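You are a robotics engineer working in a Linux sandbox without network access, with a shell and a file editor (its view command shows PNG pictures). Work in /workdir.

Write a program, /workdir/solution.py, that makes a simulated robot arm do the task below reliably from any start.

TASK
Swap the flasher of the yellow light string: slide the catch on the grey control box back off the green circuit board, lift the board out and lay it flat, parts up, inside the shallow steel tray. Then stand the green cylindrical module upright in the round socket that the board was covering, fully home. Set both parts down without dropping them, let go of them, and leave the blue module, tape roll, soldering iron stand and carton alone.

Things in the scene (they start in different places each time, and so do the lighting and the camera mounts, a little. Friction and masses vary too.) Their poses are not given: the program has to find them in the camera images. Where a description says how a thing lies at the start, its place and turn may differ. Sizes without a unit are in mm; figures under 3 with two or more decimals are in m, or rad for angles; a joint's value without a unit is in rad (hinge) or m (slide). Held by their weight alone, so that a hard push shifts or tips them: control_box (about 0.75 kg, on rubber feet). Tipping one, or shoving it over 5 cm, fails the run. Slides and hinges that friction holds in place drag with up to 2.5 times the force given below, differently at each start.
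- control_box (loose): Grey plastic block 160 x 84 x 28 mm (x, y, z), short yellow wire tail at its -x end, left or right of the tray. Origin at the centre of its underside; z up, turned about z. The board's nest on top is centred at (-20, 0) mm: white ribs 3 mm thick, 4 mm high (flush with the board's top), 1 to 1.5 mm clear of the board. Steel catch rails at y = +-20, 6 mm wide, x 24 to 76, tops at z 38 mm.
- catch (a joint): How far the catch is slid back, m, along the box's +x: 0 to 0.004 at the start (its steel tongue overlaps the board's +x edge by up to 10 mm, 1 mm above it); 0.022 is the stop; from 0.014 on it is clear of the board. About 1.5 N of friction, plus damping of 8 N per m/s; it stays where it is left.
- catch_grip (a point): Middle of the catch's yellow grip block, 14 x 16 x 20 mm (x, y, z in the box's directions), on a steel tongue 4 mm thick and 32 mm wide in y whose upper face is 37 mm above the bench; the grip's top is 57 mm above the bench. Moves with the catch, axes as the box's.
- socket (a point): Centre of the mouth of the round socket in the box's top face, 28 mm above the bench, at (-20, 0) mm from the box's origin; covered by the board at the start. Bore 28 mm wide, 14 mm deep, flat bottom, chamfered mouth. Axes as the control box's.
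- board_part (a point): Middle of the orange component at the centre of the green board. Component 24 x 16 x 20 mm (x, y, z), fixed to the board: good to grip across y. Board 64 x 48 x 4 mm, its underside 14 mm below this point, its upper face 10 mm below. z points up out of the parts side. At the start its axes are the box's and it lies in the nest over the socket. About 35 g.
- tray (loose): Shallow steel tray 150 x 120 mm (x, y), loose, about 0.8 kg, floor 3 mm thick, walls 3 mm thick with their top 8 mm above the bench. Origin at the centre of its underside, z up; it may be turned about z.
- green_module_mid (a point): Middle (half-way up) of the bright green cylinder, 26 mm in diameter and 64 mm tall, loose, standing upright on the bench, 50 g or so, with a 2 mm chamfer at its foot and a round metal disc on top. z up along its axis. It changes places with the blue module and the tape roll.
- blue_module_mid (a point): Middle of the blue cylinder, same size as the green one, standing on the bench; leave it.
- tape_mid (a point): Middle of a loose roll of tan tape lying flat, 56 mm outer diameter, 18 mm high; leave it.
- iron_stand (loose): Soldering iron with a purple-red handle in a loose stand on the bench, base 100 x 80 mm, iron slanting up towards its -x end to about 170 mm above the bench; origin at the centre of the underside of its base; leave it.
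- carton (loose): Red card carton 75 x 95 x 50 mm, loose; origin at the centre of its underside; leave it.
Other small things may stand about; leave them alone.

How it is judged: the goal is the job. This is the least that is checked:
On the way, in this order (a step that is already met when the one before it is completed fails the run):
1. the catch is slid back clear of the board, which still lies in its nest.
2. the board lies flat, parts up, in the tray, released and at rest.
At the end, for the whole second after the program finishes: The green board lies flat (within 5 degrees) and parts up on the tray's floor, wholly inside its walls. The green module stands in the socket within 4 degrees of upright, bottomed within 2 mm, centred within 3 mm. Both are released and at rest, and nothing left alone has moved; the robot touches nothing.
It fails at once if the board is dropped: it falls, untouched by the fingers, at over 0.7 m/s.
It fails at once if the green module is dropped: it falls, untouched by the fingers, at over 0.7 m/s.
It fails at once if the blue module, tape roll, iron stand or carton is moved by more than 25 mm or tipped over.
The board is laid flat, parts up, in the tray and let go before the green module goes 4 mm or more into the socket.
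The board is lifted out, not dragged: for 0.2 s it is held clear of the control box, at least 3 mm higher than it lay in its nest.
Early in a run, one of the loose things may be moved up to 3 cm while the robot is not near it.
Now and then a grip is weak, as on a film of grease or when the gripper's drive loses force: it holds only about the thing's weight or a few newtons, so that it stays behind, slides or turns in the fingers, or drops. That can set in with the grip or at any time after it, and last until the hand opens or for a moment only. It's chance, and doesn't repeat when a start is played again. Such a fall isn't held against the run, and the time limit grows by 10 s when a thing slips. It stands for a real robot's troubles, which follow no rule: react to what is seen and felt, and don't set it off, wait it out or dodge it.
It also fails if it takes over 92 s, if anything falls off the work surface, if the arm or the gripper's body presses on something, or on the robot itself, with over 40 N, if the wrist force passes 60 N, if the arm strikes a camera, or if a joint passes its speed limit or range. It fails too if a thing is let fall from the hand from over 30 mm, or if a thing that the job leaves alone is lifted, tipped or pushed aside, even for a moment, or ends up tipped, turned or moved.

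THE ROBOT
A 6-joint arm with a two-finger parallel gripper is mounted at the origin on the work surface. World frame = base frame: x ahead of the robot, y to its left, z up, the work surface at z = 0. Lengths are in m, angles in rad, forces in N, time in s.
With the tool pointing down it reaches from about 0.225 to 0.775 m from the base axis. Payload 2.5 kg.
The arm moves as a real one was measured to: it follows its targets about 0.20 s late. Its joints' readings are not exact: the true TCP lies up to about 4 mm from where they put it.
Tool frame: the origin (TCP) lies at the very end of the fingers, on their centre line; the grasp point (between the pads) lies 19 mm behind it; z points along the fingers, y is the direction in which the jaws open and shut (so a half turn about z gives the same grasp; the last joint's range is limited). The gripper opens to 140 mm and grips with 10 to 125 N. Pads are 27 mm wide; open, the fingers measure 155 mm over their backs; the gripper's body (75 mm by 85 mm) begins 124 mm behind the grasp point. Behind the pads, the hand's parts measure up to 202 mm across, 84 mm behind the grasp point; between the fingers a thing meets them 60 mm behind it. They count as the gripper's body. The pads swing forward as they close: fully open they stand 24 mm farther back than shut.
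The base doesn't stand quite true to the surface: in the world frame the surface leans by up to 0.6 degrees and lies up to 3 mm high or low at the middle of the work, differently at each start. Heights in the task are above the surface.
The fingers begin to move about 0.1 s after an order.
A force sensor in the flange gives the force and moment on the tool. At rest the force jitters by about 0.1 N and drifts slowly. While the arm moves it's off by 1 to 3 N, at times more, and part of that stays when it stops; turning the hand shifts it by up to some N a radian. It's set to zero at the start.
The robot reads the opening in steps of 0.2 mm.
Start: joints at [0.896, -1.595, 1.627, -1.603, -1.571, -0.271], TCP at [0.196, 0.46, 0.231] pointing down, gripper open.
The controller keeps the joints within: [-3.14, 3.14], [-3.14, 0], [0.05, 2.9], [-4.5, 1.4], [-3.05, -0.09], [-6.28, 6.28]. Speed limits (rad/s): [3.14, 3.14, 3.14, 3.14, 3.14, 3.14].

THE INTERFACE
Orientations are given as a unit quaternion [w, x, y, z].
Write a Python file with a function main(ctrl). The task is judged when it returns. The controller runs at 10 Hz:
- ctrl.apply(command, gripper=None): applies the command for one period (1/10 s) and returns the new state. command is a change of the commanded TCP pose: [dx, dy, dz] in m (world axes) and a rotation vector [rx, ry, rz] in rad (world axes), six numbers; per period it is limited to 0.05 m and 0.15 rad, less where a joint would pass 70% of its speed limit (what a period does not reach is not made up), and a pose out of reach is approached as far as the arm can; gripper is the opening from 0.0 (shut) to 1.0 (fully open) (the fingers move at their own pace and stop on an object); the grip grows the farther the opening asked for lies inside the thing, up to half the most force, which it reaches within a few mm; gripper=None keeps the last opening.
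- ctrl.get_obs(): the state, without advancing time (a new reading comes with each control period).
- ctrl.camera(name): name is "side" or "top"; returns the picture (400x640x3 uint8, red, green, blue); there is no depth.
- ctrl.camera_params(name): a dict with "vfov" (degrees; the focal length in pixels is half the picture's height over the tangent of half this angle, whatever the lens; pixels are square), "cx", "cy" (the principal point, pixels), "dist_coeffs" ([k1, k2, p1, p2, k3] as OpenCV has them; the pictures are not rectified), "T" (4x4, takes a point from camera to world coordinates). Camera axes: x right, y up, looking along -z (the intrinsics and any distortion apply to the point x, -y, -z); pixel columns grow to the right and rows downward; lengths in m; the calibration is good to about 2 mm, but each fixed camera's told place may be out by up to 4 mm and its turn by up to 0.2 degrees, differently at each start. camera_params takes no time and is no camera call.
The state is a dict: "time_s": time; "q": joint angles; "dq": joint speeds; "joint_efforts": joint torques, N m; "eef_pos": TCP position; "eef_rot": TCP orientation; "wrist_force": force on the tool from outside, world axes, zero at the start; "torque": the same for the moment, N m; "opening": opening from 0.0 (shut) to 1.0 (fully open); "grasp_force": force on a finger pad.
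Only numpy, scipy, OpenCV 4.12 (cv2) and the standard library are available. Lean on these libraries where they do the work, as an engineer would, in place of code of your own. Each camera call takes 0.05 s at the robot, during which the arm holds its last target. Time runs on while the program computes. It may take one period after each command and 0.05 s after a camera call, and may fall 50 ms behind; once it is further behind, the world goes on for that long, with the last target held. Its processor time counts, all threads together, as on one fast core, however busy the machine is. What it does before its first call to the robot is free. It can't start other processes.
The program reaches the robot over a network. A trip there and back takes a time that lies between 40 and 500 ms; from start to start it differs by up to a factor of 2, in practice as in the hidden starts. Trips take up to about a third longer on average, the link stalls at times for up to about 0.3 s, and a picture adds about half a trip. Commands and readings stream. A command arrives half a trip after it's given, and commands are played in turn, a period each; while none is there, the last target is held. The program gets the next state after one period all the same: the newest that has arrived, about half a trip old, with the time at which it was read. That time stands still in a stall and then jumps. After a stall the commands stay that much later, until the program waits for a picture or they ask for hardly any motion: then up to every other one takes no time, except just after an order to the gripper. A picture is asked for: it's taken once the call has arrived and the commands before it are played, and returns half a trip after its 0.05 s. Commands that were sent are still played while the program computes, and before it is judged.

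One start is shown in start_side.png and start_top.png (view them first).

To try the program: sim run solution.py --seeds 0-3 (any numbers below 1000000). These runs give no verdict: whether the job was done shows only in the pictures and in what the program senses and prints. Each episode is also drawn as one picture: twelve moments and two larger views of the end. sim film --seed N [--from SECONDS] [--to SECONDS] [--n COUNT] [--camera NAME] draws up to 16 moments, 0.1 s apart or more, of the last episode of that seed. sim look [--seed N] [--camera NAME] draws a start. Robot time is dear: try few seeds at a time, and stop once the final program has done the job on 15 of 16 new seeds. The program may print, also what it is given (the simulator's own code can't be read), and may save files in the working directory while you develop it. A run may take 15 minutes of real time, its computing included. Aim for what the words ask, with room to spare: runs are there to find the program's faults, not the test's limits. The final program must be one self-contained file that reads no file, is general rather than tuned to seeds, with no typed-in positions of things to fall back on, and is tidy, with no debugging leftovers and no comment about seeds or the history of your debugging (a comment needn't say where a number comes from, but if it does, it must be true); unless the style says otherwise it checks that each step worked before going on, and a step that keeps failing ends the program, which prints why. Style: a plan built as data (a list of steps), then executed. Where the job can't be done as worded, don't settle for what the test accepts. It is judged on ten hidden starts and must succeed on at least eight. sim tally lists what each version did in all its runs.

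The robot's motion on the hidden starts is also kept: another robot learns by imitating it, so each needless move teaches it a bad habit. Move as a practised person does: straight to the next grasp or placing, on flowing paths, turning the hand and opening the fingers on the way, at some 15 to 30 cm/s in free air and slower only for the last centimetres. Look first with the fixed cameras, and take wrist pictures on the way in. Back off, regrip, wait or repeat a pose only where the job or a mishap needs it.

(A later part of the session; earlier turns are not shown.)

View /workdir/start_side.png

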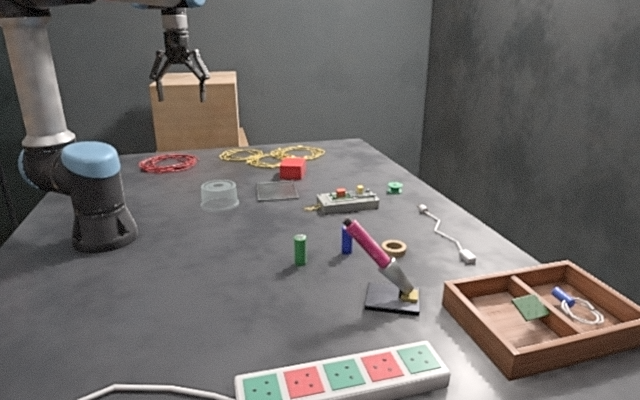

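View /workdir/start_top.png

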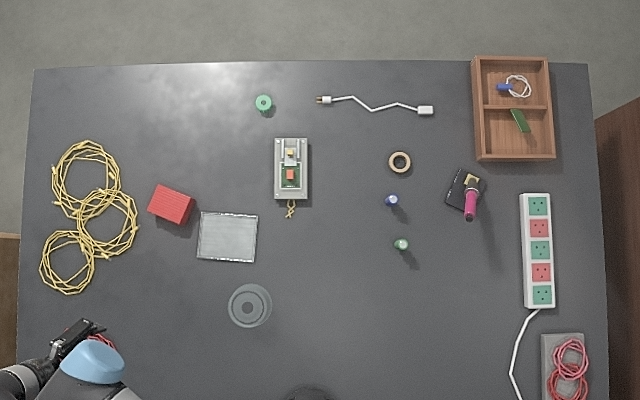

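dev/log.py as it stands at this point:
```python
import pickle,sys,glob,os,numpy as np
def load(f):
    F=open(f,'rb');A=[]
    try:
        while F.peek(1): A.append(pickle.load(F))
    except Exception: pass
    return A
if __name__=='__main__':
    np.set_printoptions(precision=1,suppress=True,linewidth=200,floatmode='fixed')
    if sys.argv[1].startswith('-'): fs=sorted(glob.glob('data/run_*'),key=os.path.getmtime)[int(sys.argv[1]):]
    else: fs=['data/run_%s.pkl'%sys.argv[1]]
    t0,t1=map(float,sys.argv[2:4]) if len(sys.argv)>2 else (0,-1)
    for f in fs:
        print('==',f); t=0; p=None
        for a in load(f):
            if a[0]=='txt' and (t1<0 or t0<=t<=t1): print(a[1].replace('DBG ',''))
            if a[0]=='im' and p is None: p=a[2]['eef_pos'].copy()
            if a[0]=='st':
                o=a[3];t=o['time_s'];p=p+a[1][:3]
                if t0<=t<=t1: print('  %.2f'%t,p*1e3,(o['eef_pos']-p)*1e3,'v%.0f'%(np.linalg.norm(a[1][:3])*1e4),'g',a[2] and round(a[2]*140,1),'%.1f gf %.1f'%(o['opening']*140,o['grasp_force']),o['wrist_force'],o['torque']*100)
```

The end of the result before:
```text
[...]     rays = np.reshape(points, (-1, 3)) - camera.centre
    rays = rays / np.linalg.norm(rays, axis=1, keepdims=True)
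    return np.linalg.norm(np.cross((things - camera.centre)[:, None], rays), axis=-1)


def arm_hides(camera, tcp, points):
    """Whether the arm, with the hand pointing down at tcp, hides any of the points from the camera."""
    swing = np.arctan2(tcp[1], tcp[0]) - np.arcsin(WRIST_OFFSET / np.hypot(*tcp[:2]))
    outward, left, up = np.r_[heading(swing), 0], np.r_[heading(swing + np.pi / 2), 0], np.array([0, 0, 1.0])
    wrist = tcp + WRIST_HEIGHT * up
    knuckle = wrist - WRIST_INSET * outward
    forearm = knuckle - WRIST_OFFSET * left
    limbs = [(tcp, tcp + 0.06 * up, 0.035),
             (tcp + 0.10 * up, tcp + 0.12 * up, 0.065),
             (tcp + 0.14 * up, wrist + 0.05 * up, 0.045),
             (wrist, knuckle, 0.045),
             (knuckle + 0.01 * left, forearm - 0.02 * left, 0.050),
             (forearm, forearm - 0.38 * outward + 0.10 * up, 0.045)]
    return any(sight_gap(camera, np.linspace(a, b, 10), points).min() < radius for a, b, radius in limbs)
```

```bash
cd /workdir; sim run solution.py --seeds 20-23
```

```text
seed 20: ran (24.63 s, 0.09 s of it while the program computed)
  peaks (forces smoothed over 0.04 s; joint_speed as a share of its limit): {'wrist_N': 27.75, 'joint_speed': 0.4}
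  printed:
    Done: the board lies in the tray and the green module stands in the socket.
seed 21: ran (28.17 s, 0.38 s of it while the program computed)
  peaks (forces smoothed over 0.04 s; joint_speed as a share of its limit): {'wrist_N': 17.14, 'joint_speed': 0.17}
  printed:
    Step 'carry the board' failed: the grip on the board went slack.
    Done: the board lies in the tray and the green module stands in the socket.
seed 22: ran (24.18 s, 0.09 s of it while the program computed)
  peaks (forces smoothed over 0.04 s; joint_speed as a share of its limit): {'wrist_N': 20.58, 'joint_speed': 0.36}
  printed:
    Done: the board lies in the tray and the green module stands in the socket.
seed 23: ran (28.16 s, 0.2 s of it while the program computed)
  peaks (forces smoothed over 0.04 s; joint_speed as a share of its limit): {'wrist_N': 34.31, 'joint_speed': 0.4}
  printed:
    Step 'carry the board' failed: the grip on the board went slack.
    Done: the board lies in the tray and the green module stands in the socket.
seed 20 drawn, picture: /workdir/pics/film_34_20.png
seed 21 drawn, picture: /workdir/pics/film_34_21.png
seed 22 drawn, picture: /workdir/pics/film_34_22.png
seed 23 drawn, picture: /workdir/pics/film_34_23.png
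4 run
```

View /workdir/pics/film_34_21.png

View /workdir/pics/film_34_23.png

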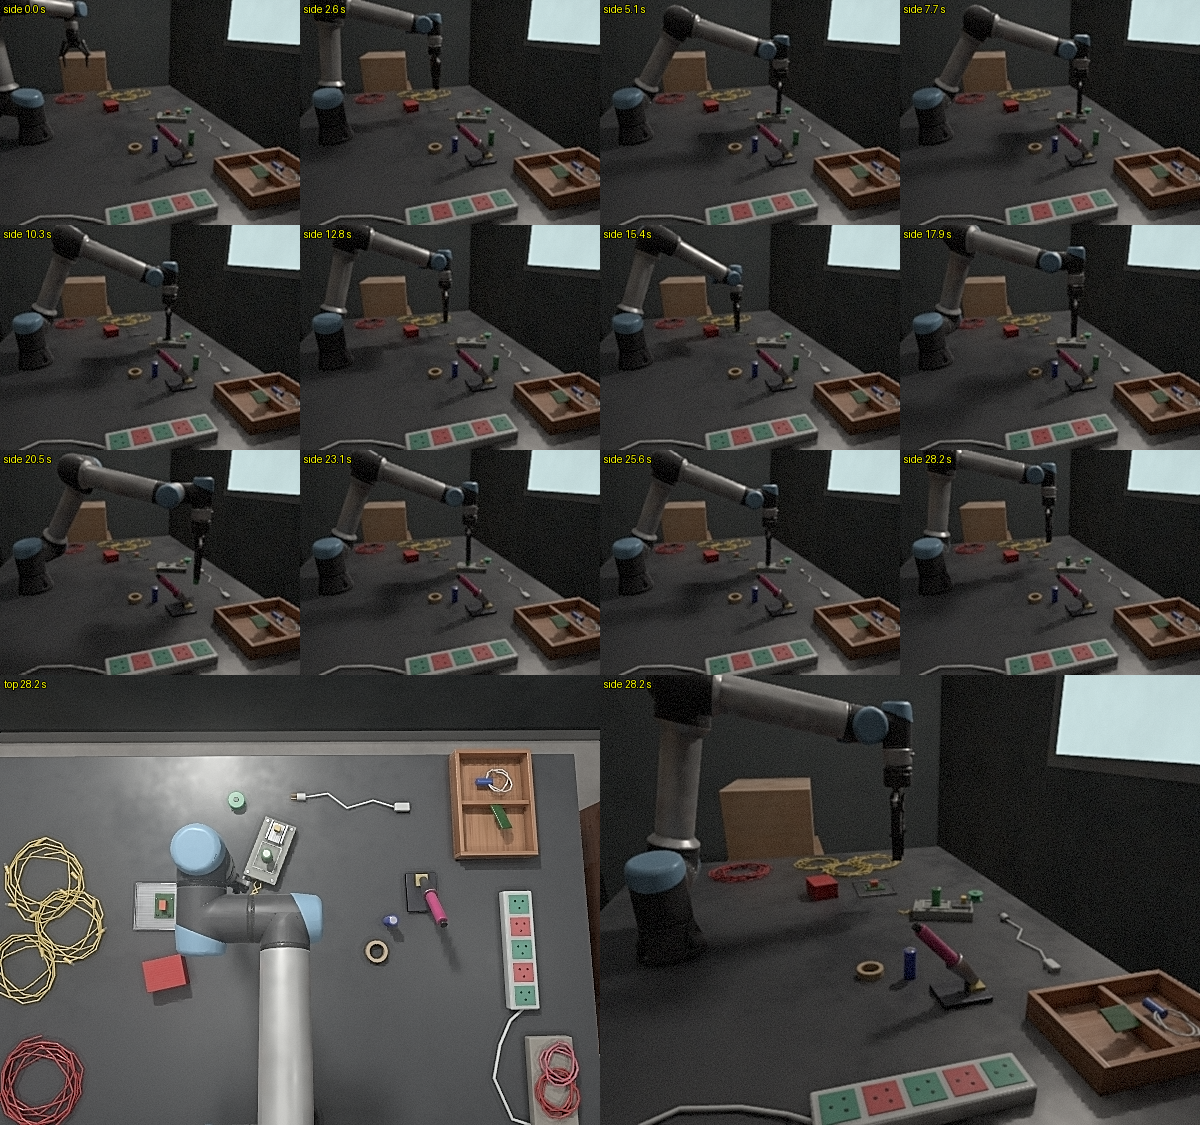

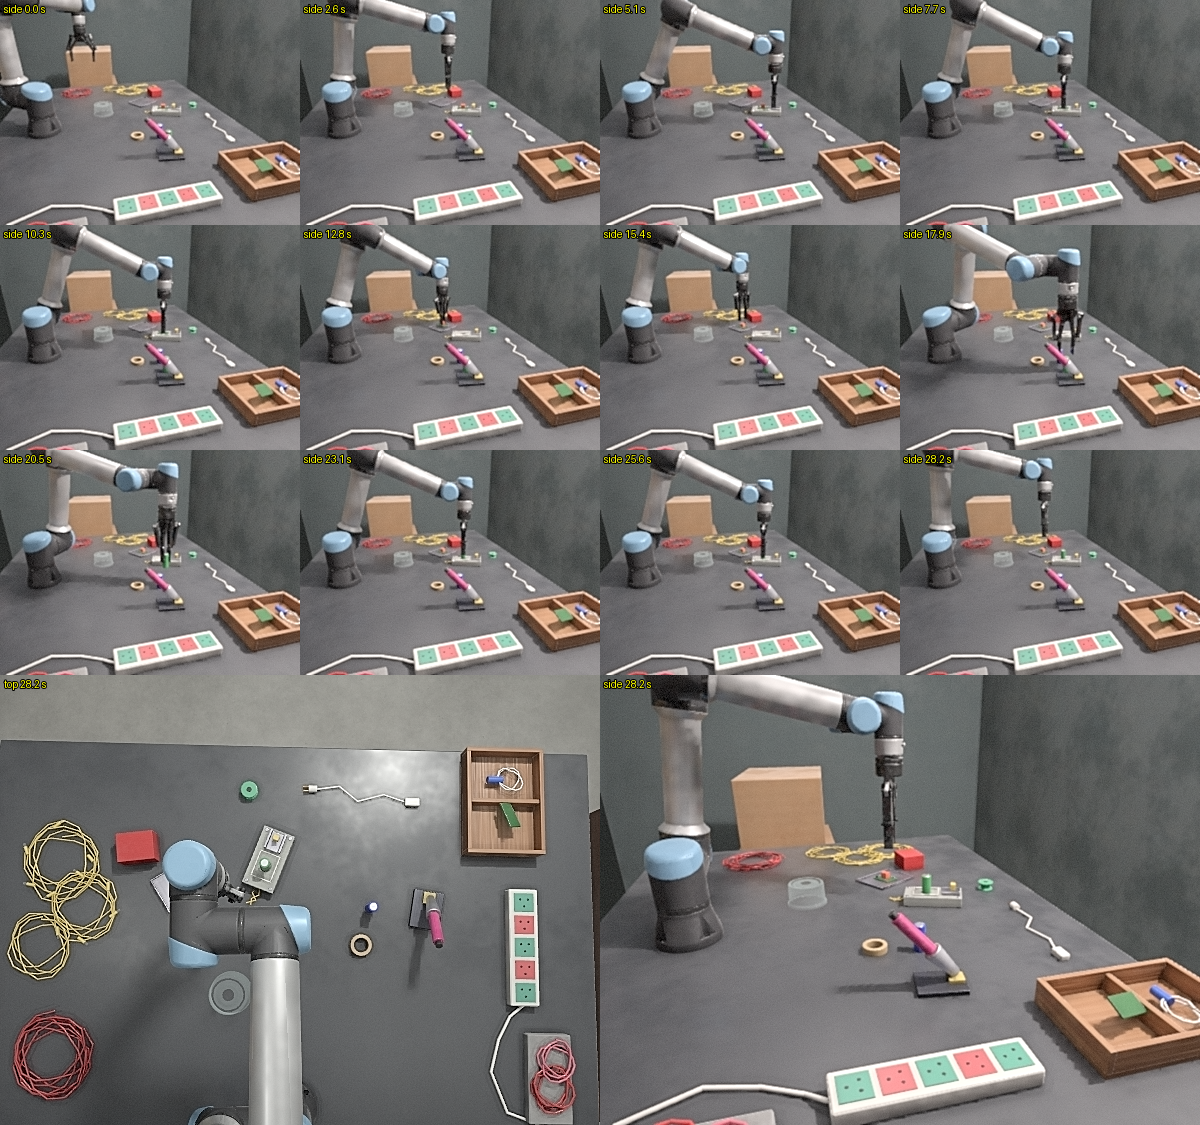

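```bash
cd /workdir; sim run dev/dbg.py --seeds 23 | head -8; python3 dev/log.py -1; python3 dev/log.py -1 4 10.5
```

```text
seed 23: ran (26.25 s, 0.33 s of it while the program computed)
  peaks (forces smoothed over 0.04 s; joint_speed as a share of its limit): {'wrist_N': 28.99, 'joint_speed': 0.4}
  printed:
    /workdir/data/run_4194513.pkl
    Done: the board lies in the tray and the green module stands in the socket.
seed 23 drawn, picture: /workdir/pics/film_35_23.png
1 run
== data/run_4194513.pkl
0.0 survey the bench
box [0.6158 0.0675 5.9315] 0.00275
standing 0.92
t=0.2 tray [0.5434 0.2799 0.565 ] 1.0 module [ 0.5317 -0.2754  0.    ] True
0.2 grip the catch
box [0.6158 0.0675 5.9316] 0.0029375
feel 36.0 -0.00
feel 33.6 0.06
feel 31.0 0.03
feel 28.7 0.03
feel 26.1 0.00
feel 23.7 -1.07
offset [0.0014 0.0038]
5.3 slide the catch back
6.7 reach the board
7.4 check the catch
catch_shift -0.0056 0.0029 0.97 0.0171 0.97
box_shift -0.0001 0.71
7.7 grip the board
standing 0.91
t=7.8 tray [0.5435 0.2801 0.5622] 1.0 module [ 0.5177 -0.2847  0.    ] True
8.4 carry the board
11.0 lay the board in the tray
lay -0.0015974985403431688 19.15920853614807
standing 0.92
t=12.6 tray [0.5467 0.2794 0.6021] 0.38 module [ 0.5177 -0.2848  0.    ] True
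bore [0. 0.]
openbox [ 0.     -0.0003 -0.0015] 0.8694081
12.8 reach the module
yaw -1.2217304763960306 0.019113078094415877 -0.01019553157356792
16.2 check the board
bore [0. 0.]
openbox [0. 0. 0.] 0.89490145
board [0.0015 0.0011 1.5613]
16.5 grip the module
17.2 carry the module
20.3 seat the module
seat True -0.001516512556682753 20.76106684282422 [0. 0.]
23.1 let go and check the module
bore [-0.016  0.008]
openbox [-0.     -0.0001  0.0033] 0.8285432
final [0.0003 0.0002] 0.9446247163021418
Done: the board lies in the tray and the green module stands in the socket.
== data/run_4194513.pkl
  4.04 [670.1  47.6  46.0] [-0.1  0.0  2.4] v0 g None 36.0 gf 0.0 [-4.5 -8.0  0.2] [ 4.3 -3.9  3.4]
  4.13 [670.1  47.6  46.0] [-0.1  0.0  1.0] v0 g None 36.0 gf 0.0 [-4.3 -7.6  0.4] [ 4.7 -3.9  2.8]
  4.24 [670.1  47.6  46.0] [-0.0 -0.0  0.3] v0 g 33.5 36.0 gf 0.0 [-4.6 -8.1  0.4] [ 4.6 -4.8  3.4]
feel 36.0 -0.00
  4.34 [670.1  47.6  46.0] [-0.0  0.0  0.1] v0 g 31.0 33.6 gf 0.0 [-4.5 -8.3  0.4] [ 2.7 -3.7  2.7]
feel 33.6 0.06
  4.44 [670.1  47.6  46.0] [ 0.0 -0.0  0.1] v0 g 28.5 31.0 gf 0.0 [-4.6 -8.1  0.1] [ 3.8 -3.1  3.0]
feel 31.0 0.03
  4.53 [670.1  47.6  46.0] [ 0.0 -0.0  0.0] v0 g 26.0 28.7 gf 0.0 [-4.5 -7.9  0.3] [ 3.6 -3.7  2.4]
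feel 28.7 0.03
  4.64 [670.1  47.6  46.0] [-0.0 -0.0  0.0] v0 g 23.5 26.1 gf 0.0 [-4.5 -7.8  0.5] [ 4.4 -4.4  2.5]
feel 26.1 0.00
  4.73 [670.1  47.6  46.0] [-0.0  0.0 -0.0] v0 g 21.0 23.7 gf 0.6 [-3.8 -7.2  0.8] [ 37.1 -22.2   2.9]
feel 23.7 -1.07
  4.84 [671.5  51.4  46.0] [-1.3 -3.6  0.1] v41 g 23.7 21.1 gf 1.0 [-4.0 -6.6  0.8] [ 63.7 -30.5   2.2]
  4.93 [671.5  51.4  46.0] [-1.1 -3.0  0.0] v0 g None 23.5 gf 0.0 [-4.6 -8.5  0.3] [-0.4 -2.4  2.2]
  5.04 [671.5  51.4  46.0] [-0.5 -1.4  0.0] v0 g None 23.7 gf 0.0 [-4.6 -7.8  0.3] [ 4.6 -3.3  2.1]
  5.13 [671.5  51.4  46.0] [-0.2 -0.6  0.0] v0 g 14.3 23.7 gf 0.0 [-4.8 -8.0  0.3] [ 4.1 -3.4  1.7]
  5.24 [671.5  51.4  46.0] [-0.1 -0.3  0.0] v0 g 14.3 15.5 gf 7.1 [ -6.9 -12.6   1.7] [-87.6  44.0   6.0]
  5.33 [671.5  51.4  46.0] [-0.1 -0.2  0.1] v0 g 14.3 14.9 gf 18.0 [-5.6 -9.5  1.4] [-35.3  32.9   5.9]
offset [0.0014 0.0038]
5.3 slide the catch back
  5.43 [671.5  51.4  44.7] [-0.1 -0.3  1.4] v13 g None 14.9 gf 17.9 [-5.9 -9.6  1.4] [-39.1  36.2   6.1]
  5.54 [673.2  50.8  44.7] [-1.6  0.4  1.2] v17 g None 14.9 gf 18.3 [-6.8 -9.6  5.4] [-41.8  75.7   6.4]
  5.63 [675.6  49.9  44.7] [-3.6  1.0  1.1] v26 g None 14.9 gf 18.6 [-7.1 -9.5  8.6] [-56.0  87.7   7.5]
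  5.74 [678.1  49.0  44.7] [-4.6  1.4  1.0] v26 g None 14.9 gf 18.7 [-7.5 -9.9 10.2] [-69.7  98.1   9.4]
  5.84 [680.5  48.1  44.7] [-5.1  1.6  1.0] v26 g None 14.9 gf 18.7 [ -7.4 -10.3  10.2] [-71.5  98.5   8.9]
  5.94 [683.0  47.2  44.7] [-5.2  1.6  1.1] v26 g None 14.9 gf 18.8 [ -8.1 -10.3  10.6] [-72.2  99.6   8.9]
  6.04 [685.5  46.3  44.7] [-5.3  1.7  1.0] v26 g None 14.9 gf 18.8 [ -7.8 -10.3  10.9] [-69.5 100.5   7.7]
  6.14 [687.1  45.7  44.7] [-4.5  1.3  1.1] v17 g None 14.9 gf 18.8 [ -7.5 -10.6  11.0] [-72.0  99.9   9.3]
  6.24 [687.1  45.7  44.7] [-2.2  0.5  1.1] v0 g None 14.9 gf 18.8 [ -7.2 -10.2  11.2] [-70.2  97.9   9.5]
  6.34 [687.1  45.7  44.7] [-0.6 -0.0  1.1] v0 g None 14.9 gf 18.8 [ -7.1 -10.5  11.2] [-69.5  93.7   9.1]
  6.44 [687.1  45.7  46.0] [ 0.1 -0.3 -0.1] v13 g None 14.9 gf 18.8 [ -7.3 -10.4  11.5] [-70.4  93.0   7.3]
  6.54 [687.1  45.7  46.0] [ 0.3 -0.4  0.1] v0 g 36.0 14.9 gf 18.5 [ -7.0 -10.4   8.0] [-64.7  80.3   5.8]
  6.64 [687.1  45.7  46.0] [ 0.1 -0.1 -0.1] v0 g 36.0 24.9 gf 0.0 [-4.8 -8.2 -0.1] [ 4.8 -2.0  1.1]
  6.73 [687.1  45.7  46.0] [-0.0 -0.0 -0.2] v0 g 36.0 36.0 gf 0.0 [-4.6 -8.5  0.1] [ 4.0 -3.2  2.0]
6.7 reach the board
  6.84 [684.1  46.8  46.5] [ 3.0 -1.1 -0.6] v32 g 36.0 36.0 gf 0.0 [-4.4 -8.4  0.1] [ 4.0 -3.5  1.9]
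  6.94 [675.2  50.0  48.1] [11.2 -4.1 -2.0] v96 g None 36.0 gf 0.0 [-4.1 -8.6 -0.1] [ 1.8 -8.7  2.2]
  7.03 [660.3  55.5  50.7] [23.3 -8.6 -4.1] v161 g None 36.0 gf 0.0 [-3.6 -8.5 -0.5] [ -0.4 -11.8   1.6]
  7.06 [641.4  62.4  51.0] [ 40.8 -15.0  -4.2] v201 g None 36.0 gf 0.0 [-3.4 -8.2 -0.3] [ -1.8 -13.9   2.0]
  7.06 [627.8  67.4  46.1] [ 54.4 -20.0   0.7] v153 g None 36.0 gf 0.0 [-3.4 -8.2 -0.3] [ -1.8 -13.9   2.0]
  7.33 [619.8  70.3  41.5] [ 31.9 -11.5   9.1] v96 g None 36.0 gf 0.0 [-5.2 -8.1  0.0] [ 8.7 10.8  1.2]
  7.43 [617.1  71.3  40.0] [26.7 -9.6 10.4] v32 g None 36.0 gf 0.0 [-3.3 -8.2 -0.2] [-0.3 -8.4  1.4]
7.4 check the catch
catch_shift -0.0056 0.0029 0.97 0.0171 0.97
box_shift -0.0001 0.71
7.7 grip the board
standing 0.91
t=7.8 tray [0.5435 0.2801 0.5622] 1.0 module [ 0.5177 -0.2847  0.    ] True
  7.89 [617.1  71.3  40.0] [ 0.9 -0.3  0.5] v0 g None 36.0 gf 0.0 [-4.8 -8.3  0.1] [ 4.7 -2.2  1.2]
  8.00 [617.1  71.3  40.0] [ 0.3 -0.1  0.2] v0 g 30.0 36.0 gf 0.0 [-4.2 -8.0  0.0] [ 3.2 -3.2  1.5]
  8.09 [617.1  71.3  40.0] [ 0.1 -0.0  0.1] v0 g 24.0 30.4 gf 0.0 [-4.3 -8.1 -0.0] [ 4.3 -3.1  1.7]
  8.20 [617.1  71.3  40.0] [ 0.0 -0.0  0.0] v0 g 18.0 24.3 gf 0.0 [-4.4 -8.2  0.1] [ 3.6 -3.3  2.3]
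  8.30 [617.1  71.3  40.0] [0.0 0.0 0.0] v0 g 14.3 18.3 gf 0.0 [-4.3 -8.0  0.2] [ 3.3 -3.8  0.9]
  8.39 [617.1  71.3  40.0] [ 0.1 -0.0  0.1] v0 g 14.3 15.1 gf 17.5 [-4.4 -8.3  0.6] [ 4.4 -2.3  2.0]
8.4 carry the board
  8.50 [617.1  71.3  41.0] [ 0.1 -0.0 -0.8] v10 g None 14.9 gf 18.9 [-4.1 -8.3  1.1] [ 5.0 -3.5  1.5]
  8.59 [617.1  71.3  42.9] [-0.0  0.0 -2.7] v19 g None 14.9 gf 18.8 [-4.3 -8.2 -0.4] [ 4.2 -3.8  1.3]
  8.70 [617.1  71.3  44.8] [-0.0 -0.0 -3.8] v19 g None 14.9 gf 18.8 [-4.4 -8.1 -0.4] [ 3.7 -3.4  1.7]
  8.80 [617.1  71.3  47.4] [-0.0 -0.0 -4.9] v26 g None 14.9 gf 18.8 [-4.6 -8.3 -0.5] [ 2.1 -2.9  1.2]
  8.89 [617.1  71.3  55.3] [ -0.0   0.0 -11.2] v80 g None 14.9 gf 18.8 [-4.3 -8.2 -0.8] [ 2.1 -2.4  2.2]
  9.00 [617.1  71.3  69.6] [ -0.1   0.0 -21.9] v143 g None 14.9 gf 18.8 [-4.1 -8.2 -1.3] [ 2.1 -2.8  2.7]
  9.09 [616.0  74.6  82.1] [  1.0  -3.3 -28.0] v130 g None 14.9 gf 18.8 [-3.7 -8.4 -1.0] [ 1.6 -4.2  0.9]
  9.19 [613.0  83.5  90.8] [  4.0 -11.6 -25.9] v127 g None 14.9 gf 18.8 [-4.6 -8.2 -0.9] [-1.9 -4.2  1.1]
  9.30 [607.6  99.4  96.0] [  8.4 -24.0 -18.9] v176 g None 14.9 gf 18.8 [-4.1 -9.2  0.2] [-6.7 -5.8  2.1]
  9.39 [600.6 120.0  97.0] [ 13.1 -37.6 -11.5] v218 g None 14.9 gf 18.8 [-3.8 -9.5  0.3] [-7.8 -7.6  1.8]
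  9.50 [593.5 140.7  97.0] [ 15.3 -43.8  -4.8] v219 g None 14.9 gf 18.8 [-4.8 -9.2 -0.1] [-6.6 -6.6  1.9]
  9.60 [586.5 161.4  97.0] [ 16.4 -46.8  -1.9] v219 g None 14.9 gf 18.8 [-5.1 -7.8 -0.8] [-1.0 -4.8  2.3]
  9.69 [579.5 182.1  97.0] [ 17.4 -49.6  -0.8] v219 g None 14.9 gf 18.8 [-5.5 -8.2 -1.1] [ 0.9 -4.1 -0.4]
  9.80 [572.4 202.8  97.0] [ 17.0 -48.4  -0.3] v219 g None 14.9 gf 18.8 [-5.4 -9.1 -0.3] [ 3.2 -5.3 -1.8]
  9.90 [565.4 223.5  97.0] [ 17.1 -48.6  -0.1] v219 g None 14.9 gf 18.8 [-7.2 -8.9  0.4] [ 3.5 -4.7 -4.1]
  10.00 [558.3 244.2  96.9] [ 17.1 -48.6   0.0] v219 g None 14.9 gf 18.8 [-7.2 -8.8 -0.6] [ 3.8 -4.6 -6.1]
  10.10 [552.0 262.8  93.6] [ 16.4 -46.5   3.3] v199 g None 14.9 gf 18.8 [-6.6 -8.5 -0.2] [ 4.2 -4.4 -6.1]
  10.20 [547.9 274.8  85.8] [ 13.7 -38.3  10.4] v149 g None 14.9 gf 18.8 [-8.0 -8.4  0.3] [ 7.0 -3.8 -7.9]
  10.30 [545.6 281.8  73.7] [  9.9 -27.4  19.5] v142 g None 14.9 gf 18.8 [-8.7 -8.1  0.2] [ 11.6  -1.7 -10.6]
  10.39 [544.9 283.9  56.0] [  6.2 -16.9  31.1] v178 g None 14.9 gf 18.8 [-8.3 -7.4 -0.0] [ 11.2  -1.3 -10.7]
  10.49 [544.9 283.9  40.7] [ 3.1 -7.7 35.8] v153 g None 14.9 gf 18.8 [-9.5 -7.8  0.6] [ 12.6  -3.1 -10.5]
```

```bash
cd /workdir; python3 dev/log.py -1 10.9 13;  python3 dev/log.py -1 20 24
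```

```text
== data/run_4194513.pkl
  10.90 [544.9 283.9  22.7] [ 0.0 -0.1  8.8] v29 g None 14.9 gf 18.8 [-8.8 -7.8 -0.2] [  5.1  -6.0 -10.7]
  10.99 [544.9 283.9  20.3] [-0.0 -0.1  7.3] v23 g None 14.9 gf 18.8 [-8.5 -8.2 -0.3] [  3.9  -5.1 -11.8]
11.0 lay the board in the tray
  11.09 [544.9 283.9  19.5] [-0.0 -0.0  4.8] v8 g None 14.9 gf 18.8 [-9.1 -8.3 -0.1] [  4.5  -6.7 -12.0]
  11.20 [544.9 283.9  18.7] [-0.1  0.0  2.9] v8 g None 14.9 gf 18.8 [-8.9 -8.4 -0.1] [  4.4  -6.3 -11.3]
  11.30 [544.9 283.9  17.9] [-0.1  0.0  2.3] v8 g None 14.9 gf 18.8 [-8.8 -8.0  0.2] [  5.2  -6.2 -11.0]
  11.40 [544.9 283.9  17.1] [-0.0 -0.0  2.0] v8 g None 14.9 gf 18.8 [-8.7 -8.0  0.0] [  4.6  -5.9 -10.8]
  11.50 [544.9 283.9  16.3] [-0.0  0.0  1.9] v8 g None 14.9 gf 18.8 [-8.7 -8.4  0.1] [  4.1  -6.8 -11.2]
  11.59 [544.9 283.9  15.5] [-0.0 -0.0  1.9] v8 g None 14.9 gf 18.8 [-8.9 -8.4  0.3] [  4.8  -5.9 -11.4]
  11.70 [544.9 283.9  14.7] [-0.0  0.0  1.9] v8 g None 14.9 gf 18.8 [-8.8 -8.1  0.0] [  4.0  -6.0 -11.0]
  11.79 [544.9 283.9  13.9] [-0.0  0.0  1.9] v8 g None 14.9 gf 18.8 [-8.8 -8.1  0.1] [  3.7  -6.2 -11.8]
  11.89 [544.9 283.9  13.1] [-0.0  0.0  1.9] v8 g None 14.9 gf 18.8 [-8.7 -8.2 -0.0] [  3.3  -6.7 -10.5]
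  12.00 [544.9 283.9  12.3] [-0.0 -0.0  1.8] v8 g None 14.9 gf 18.8 [-8.9 -8.1  0.3] [  4.6  -5.6 -11.4]
  12.10 [544.9 283.9  11.5] [0.0 0.0 1.9] v8 g None 14.9 gf 19.2 [-9.3 -8.3  4.1] [ 2.8  9.5 -8.9]
  12.20 [544.9 283.9  13.3] [ 0.5  0.2 -0.1] v18 g None 14.9 gf 19.8 [-10.1  -8.7  10.4] [ 8.7 26.6 -9.6]
  12.29 [544.9 283.9  13.3] [ 0.7  0.2 -0.1] v0 g None 14.9 gf 19.6 [-9.2 -8.2  8.1] [23.3  3.7 -9.7]
  12.40 [544.9 283.9  13.3] [0.4 0.2 0.1] v0 g None 14.9 gf 19.2 [-8.5 -7.5  3.5] [ 27.8 -18.4 -11.4]
lay -0.0015974985403431688 19.15920853614807
  12.49 [544.9 283.9  13.3] [0.3 0.1 0.1] v0 g 46.0 14.9 gf 19.1 [-8.7 -7.8  2.2] [ 19.8 -14.8 -11.9]
standing 0.92
t=12.6 tray [0.5467 0.2794 0.6021] 0.38 module [ 0.5177 -0.2848  0.    ] True
bore [0. 0.]
openbox [ 0.     -0.0003 -0.0015] 0.8694081
  12.78 [544.9 283.9  13.3] [ 0.0 -0.0  0.0] v0 g 46.0 46.0 gf 0.0 [-8.6 -8.0  0.1] [  4.1  -5.8 -10.9]
12.8 reach the module
yaw -1.2217304763960306 0.019113078094415877 -0.01019553157356792
  12.78 [544.9 283.9  16.9] [ 0.0 -0.0 -3.5] v35 g 46.0 46.0 gf 0.0 [-8.6 -8.0  0.1] [  4.1  -5.8 -10.9]
  12.78 [544.9 283.9  27.3] [  0.0  -0.0 -14.0] v105 g None 46.0 gf 0.0 [-8.6 -8.0  0.1] [  4.1  -5.8 -10.9]
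== data/run_4194513.pkl
  20.06 [617.2  71.1  74.1] [-1.0 -4.3 23.8] v29 g None 25.1 gf 18.3 [-5.5 -7.8 -0.9] [11.9 -5.8  2.3]
  20.16 [617.2  71.1  71.2] [-0.4 -1.6 17.3] v29 g None 25.1 gf 18.3 [-4.9 -7.7 -1.1] [ 7.1 -3.6  1.6]
  20.26 [617.2  71.1  68.8] [-0.3 -0.6 13.0] v24 g None 25.1 gf 18.3 [-4.9 -8.0 -1.2] [ 4.3 -4.3  2.7]
20.3 seat the module
  20.37 [617.2  71.1  67.6] [-0.1 -0.2  9.4] v12 g None 25.1 gf 18.3 [-4.3 -8.7 -0.2] [ 5.1 -5.5  2.0]
  20.47 [617.2  71.1  66.4] [-0.1 -0.1  7.1] v12 g None 25.1 gf 18.3 [-4.2 -8.2 -0.1] [ 5.5 -3.7  2.9]
  20.57 [617.2  71.1  65.2] [-0.0 -0.0  5.6] v12 g None 25.1 gf 18.3 [-4.6 -8.1 -0.1] [ 3.9 -5.0  1.9]
  20.66 [617.2  71.1  64.0] [-0.1  0.0  4.9] v12 g None 25.1 gf 18.3 [-4.7 -8.4 -0.2] [ 3.6 -4.5  2.7]
  20.77 [617.2  71.1  62.8] [-0.1 -0.0  4.5] v12 g None 25.1 gf 18.3 [-4.7 -7.8 -0.2] [ 3.3 -3.8  2.4]
  20.87 [617.2  71.1  61.6] [-0.0  0.0  4.4] v12 g None 25.1 gf 18.3 [-4.7 -8.2  0.2] [ 3.7 -4.1  1.9]
  20.96 [617.2  71.1  60.4] [-0.1  0.0  4.5] v12 g None 25.1 gf 18.3 [-4.4 -8.2 -0.0] [ 4.5 -3.8  2.2]
  21.07 [617.2  71.1  59.2] [-0.1  0.0  4.4] v12 g None 25.1 gf 18.3 [-4.4 -8.2  0.0] [ 4.3 -3.3  2.6]
  21.17 [617.2  71.1  58.0] [-0.1 -0.0  4.4] v12 g None 25.1 gf 18.3 [-4.6 -8.3 -0.0] [ 4.5 -3.5  1.9]
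  21.26 [617.2  71.1  56.8] [-0.0  0.0  4.5] v12 g None 25.1 gf 18.3 [-4.6 -8.4 -0.2] [ 4.2 -4.2  2.3]
  21.37 [617.2  71.1  55.6] [-0.0 -0.0  4.4] v12 g None 25.1 gf 18.3 [-4.6 -8.2 -0.0] [ 4.2 -3.3  2.7]
  21.47 [617.2  71.1  54.4] [-0.0  0.0  4.4] v12 g None 25.1 gf 18.3 [-4.7 -8.2 -0.1] [6.2 5.7 1.7]
  21.57 [617.2  71.1  53.2] [-0.1 -0.0  4.4] v12 g None 25.1 gf 18.3 [-4.7 -8.0 -0.4] [ 2.6 10.2  1.7]
  21.67 [617.2  71.1  52.4] [-0.1  0.0  4.0] v8 g None 25.1 gf 18.3 [-4.8 -8.4 -0.3] [ 2.6 10.0  2.5]
  21.77 [617.2  71.1  51.6] [-0.1 -0.0  3.6] v8 g None 25.1 gf 18.3 [-4.8 -8.4 -0.2] [ 1.6 12.6  2.2]
  21.87 [617.2  71.1  50.8] [-0.1 -0.0  3.2] v8 g None 25.1 gf 18.3 [-4.6 -8.4 -0.3] [ 0.3 11.6  0.2]
  21.96 [617.2  71.1  50.0] [-0.1  0.0  3.1] v8 g None 25.1 gf 18.3 [-4.8 -8.3 -0.4] [ 0.5 12.0  3.1]
  22.07 [617.2  71.1  49.2] [-0.1  0.0  2.9] v8 g None 25.1 gf 18.3 [-4.9 -8.3 -0.2] [ 0.8 12.6  1.4]
  22.15 [617.2  71.1  48.4] [-0.1  0.0  3.0] v8 g None 25.1 gf 18.3 [-5.3 -8.2 -0.1] [ 1.2 13.9  2.3]
  22.26 [617.2  71.1  47.6] [-0.1 -0.0  3.0] v8 g None 25.1 gf 18.3 [-4.8 -8.3 -0.4] [ 1.0 13.3  2.3]
  22.37 [617.2  71.1  46.8] [-0.1 -0.0  2.9] v8 g None 25.1 gf 18.3 [-4.9 -8.1 -0.3] [-0.6 12.8  2.1]
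  22.47 [617.2  71.1  46.0] [-0.1  0.0  2.9] v8 g None 25.1 gf 18.3 [-5.1 -8.4 -0.2] [ 0.5 14.0  4.1]
  22.56 [617.2  71.1  45.2] [-0.1 -0.0  2.9] v8 g None 25.1 gf 18.3 [-5.2 -8.0 -0.3] [ 0.5 12.3  3.0]
  22.66 [617.2  71.1  44.4] [-0.1 -0.0  2.9] v8 g None 25.1 gf 18.3 [-5.1 -8.0 -0.3] [-0.9 13.3  3.0]
  22.76 [617.2  71.1  43.6] [ 0.1 -0.1  3.4] v8 g None 25.1 gf 19.2 [-9.0 -8.0 10.1] [  5.4 142.8   3.6]
  22.87 [617.2  71.1  46.9] [ 0.3 -0.0 -0.0] v32 g None 25.1 gf 20.1 [-12.5  -7.4  19.6] [ 17.1 277.8   1.6]
  22.97 [617.2  71.1  46.9] [ 0.5 -0.0 -0.3] v0 g None 25.1 gf 20.7 [-14.4  -7.5  26.0] [  9.0 331.7   1.3]
  23.06 [617.2  71.1  46.9] [ 0.6 -0.1 -0.4] v0 g None 25.1 gf 20.8 [-14.4  -7.5  25.8] [  9.4 331.6   1.3]
seat True -0.001516512556682753 20.76106684282422 [0. 0.]
23.1 let go and check the module
  23.15 [617.2  71.1  46.9] [ 0.4 -0.0 -0.1] v0 g 46.0 25.1 gf 19.4 [-8.4 -7.8 10.9] [  5.9 135.5   3.2]
  23.27 [617.2  71.1  46.9] [ 0.2 -0.0  0.0] v0 g 46.0 27.3 gf 0.0 [-4.5 -8.5  0.4] [ 3.8 -4.2  2.5]
  23.37 [617.2  71.1  46.9] [ 0.0  0.0 -0.1] v0 g 46.0 45.8 gf 0.0 [-4.7 -8.0  0.2] [ 1.9 -3.6  2.0]
  23.47 [617.2  71.1  50.2] [-0.0  0.0 -3.4] v33 g None 46.0 gf 0.0 [-4.4 -8.1 -0.0] [ 2.1 -3.2  2.9]
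  23.57 [617.2  71.1  60.2] [ -0.1   0.0 -13.0] v100 g None 46.0 gf 0.0 [-4.7 -7.9 -0.3] [ 2.3 -2.6  2.5]
  23.66 [617.2  71.1  76.8] [ -0.2   0.0 -27.7] v166 g None 46.0 gf 0.0 [-4.6 -7.7 -0.7] [ 2.5 -3.0  2.1]
  23.76 [616.1  72.1  96.0] [  0.9  -1.1 -40.6] v193 g None 46.0 gf 0.0 [-4.2 -8.5 -1.3] [ 1.9 -2.8  1.2]
  23.87 [611.1  77.1 110.7] [  6.0  -6.0 -42.4] v164 g None 46.0 gf 0.0 [-4.2 -8.6 -1.0] [ 1.2 -4.3  0.3]
  23.96 [601.7  86.5 122.3] [ 14.8 -14.6 -39.6] v176 g None 46.0 gf 0.0 [-4.2 -8.8 -0.3] [-2.2 -8.4  2.1]
```

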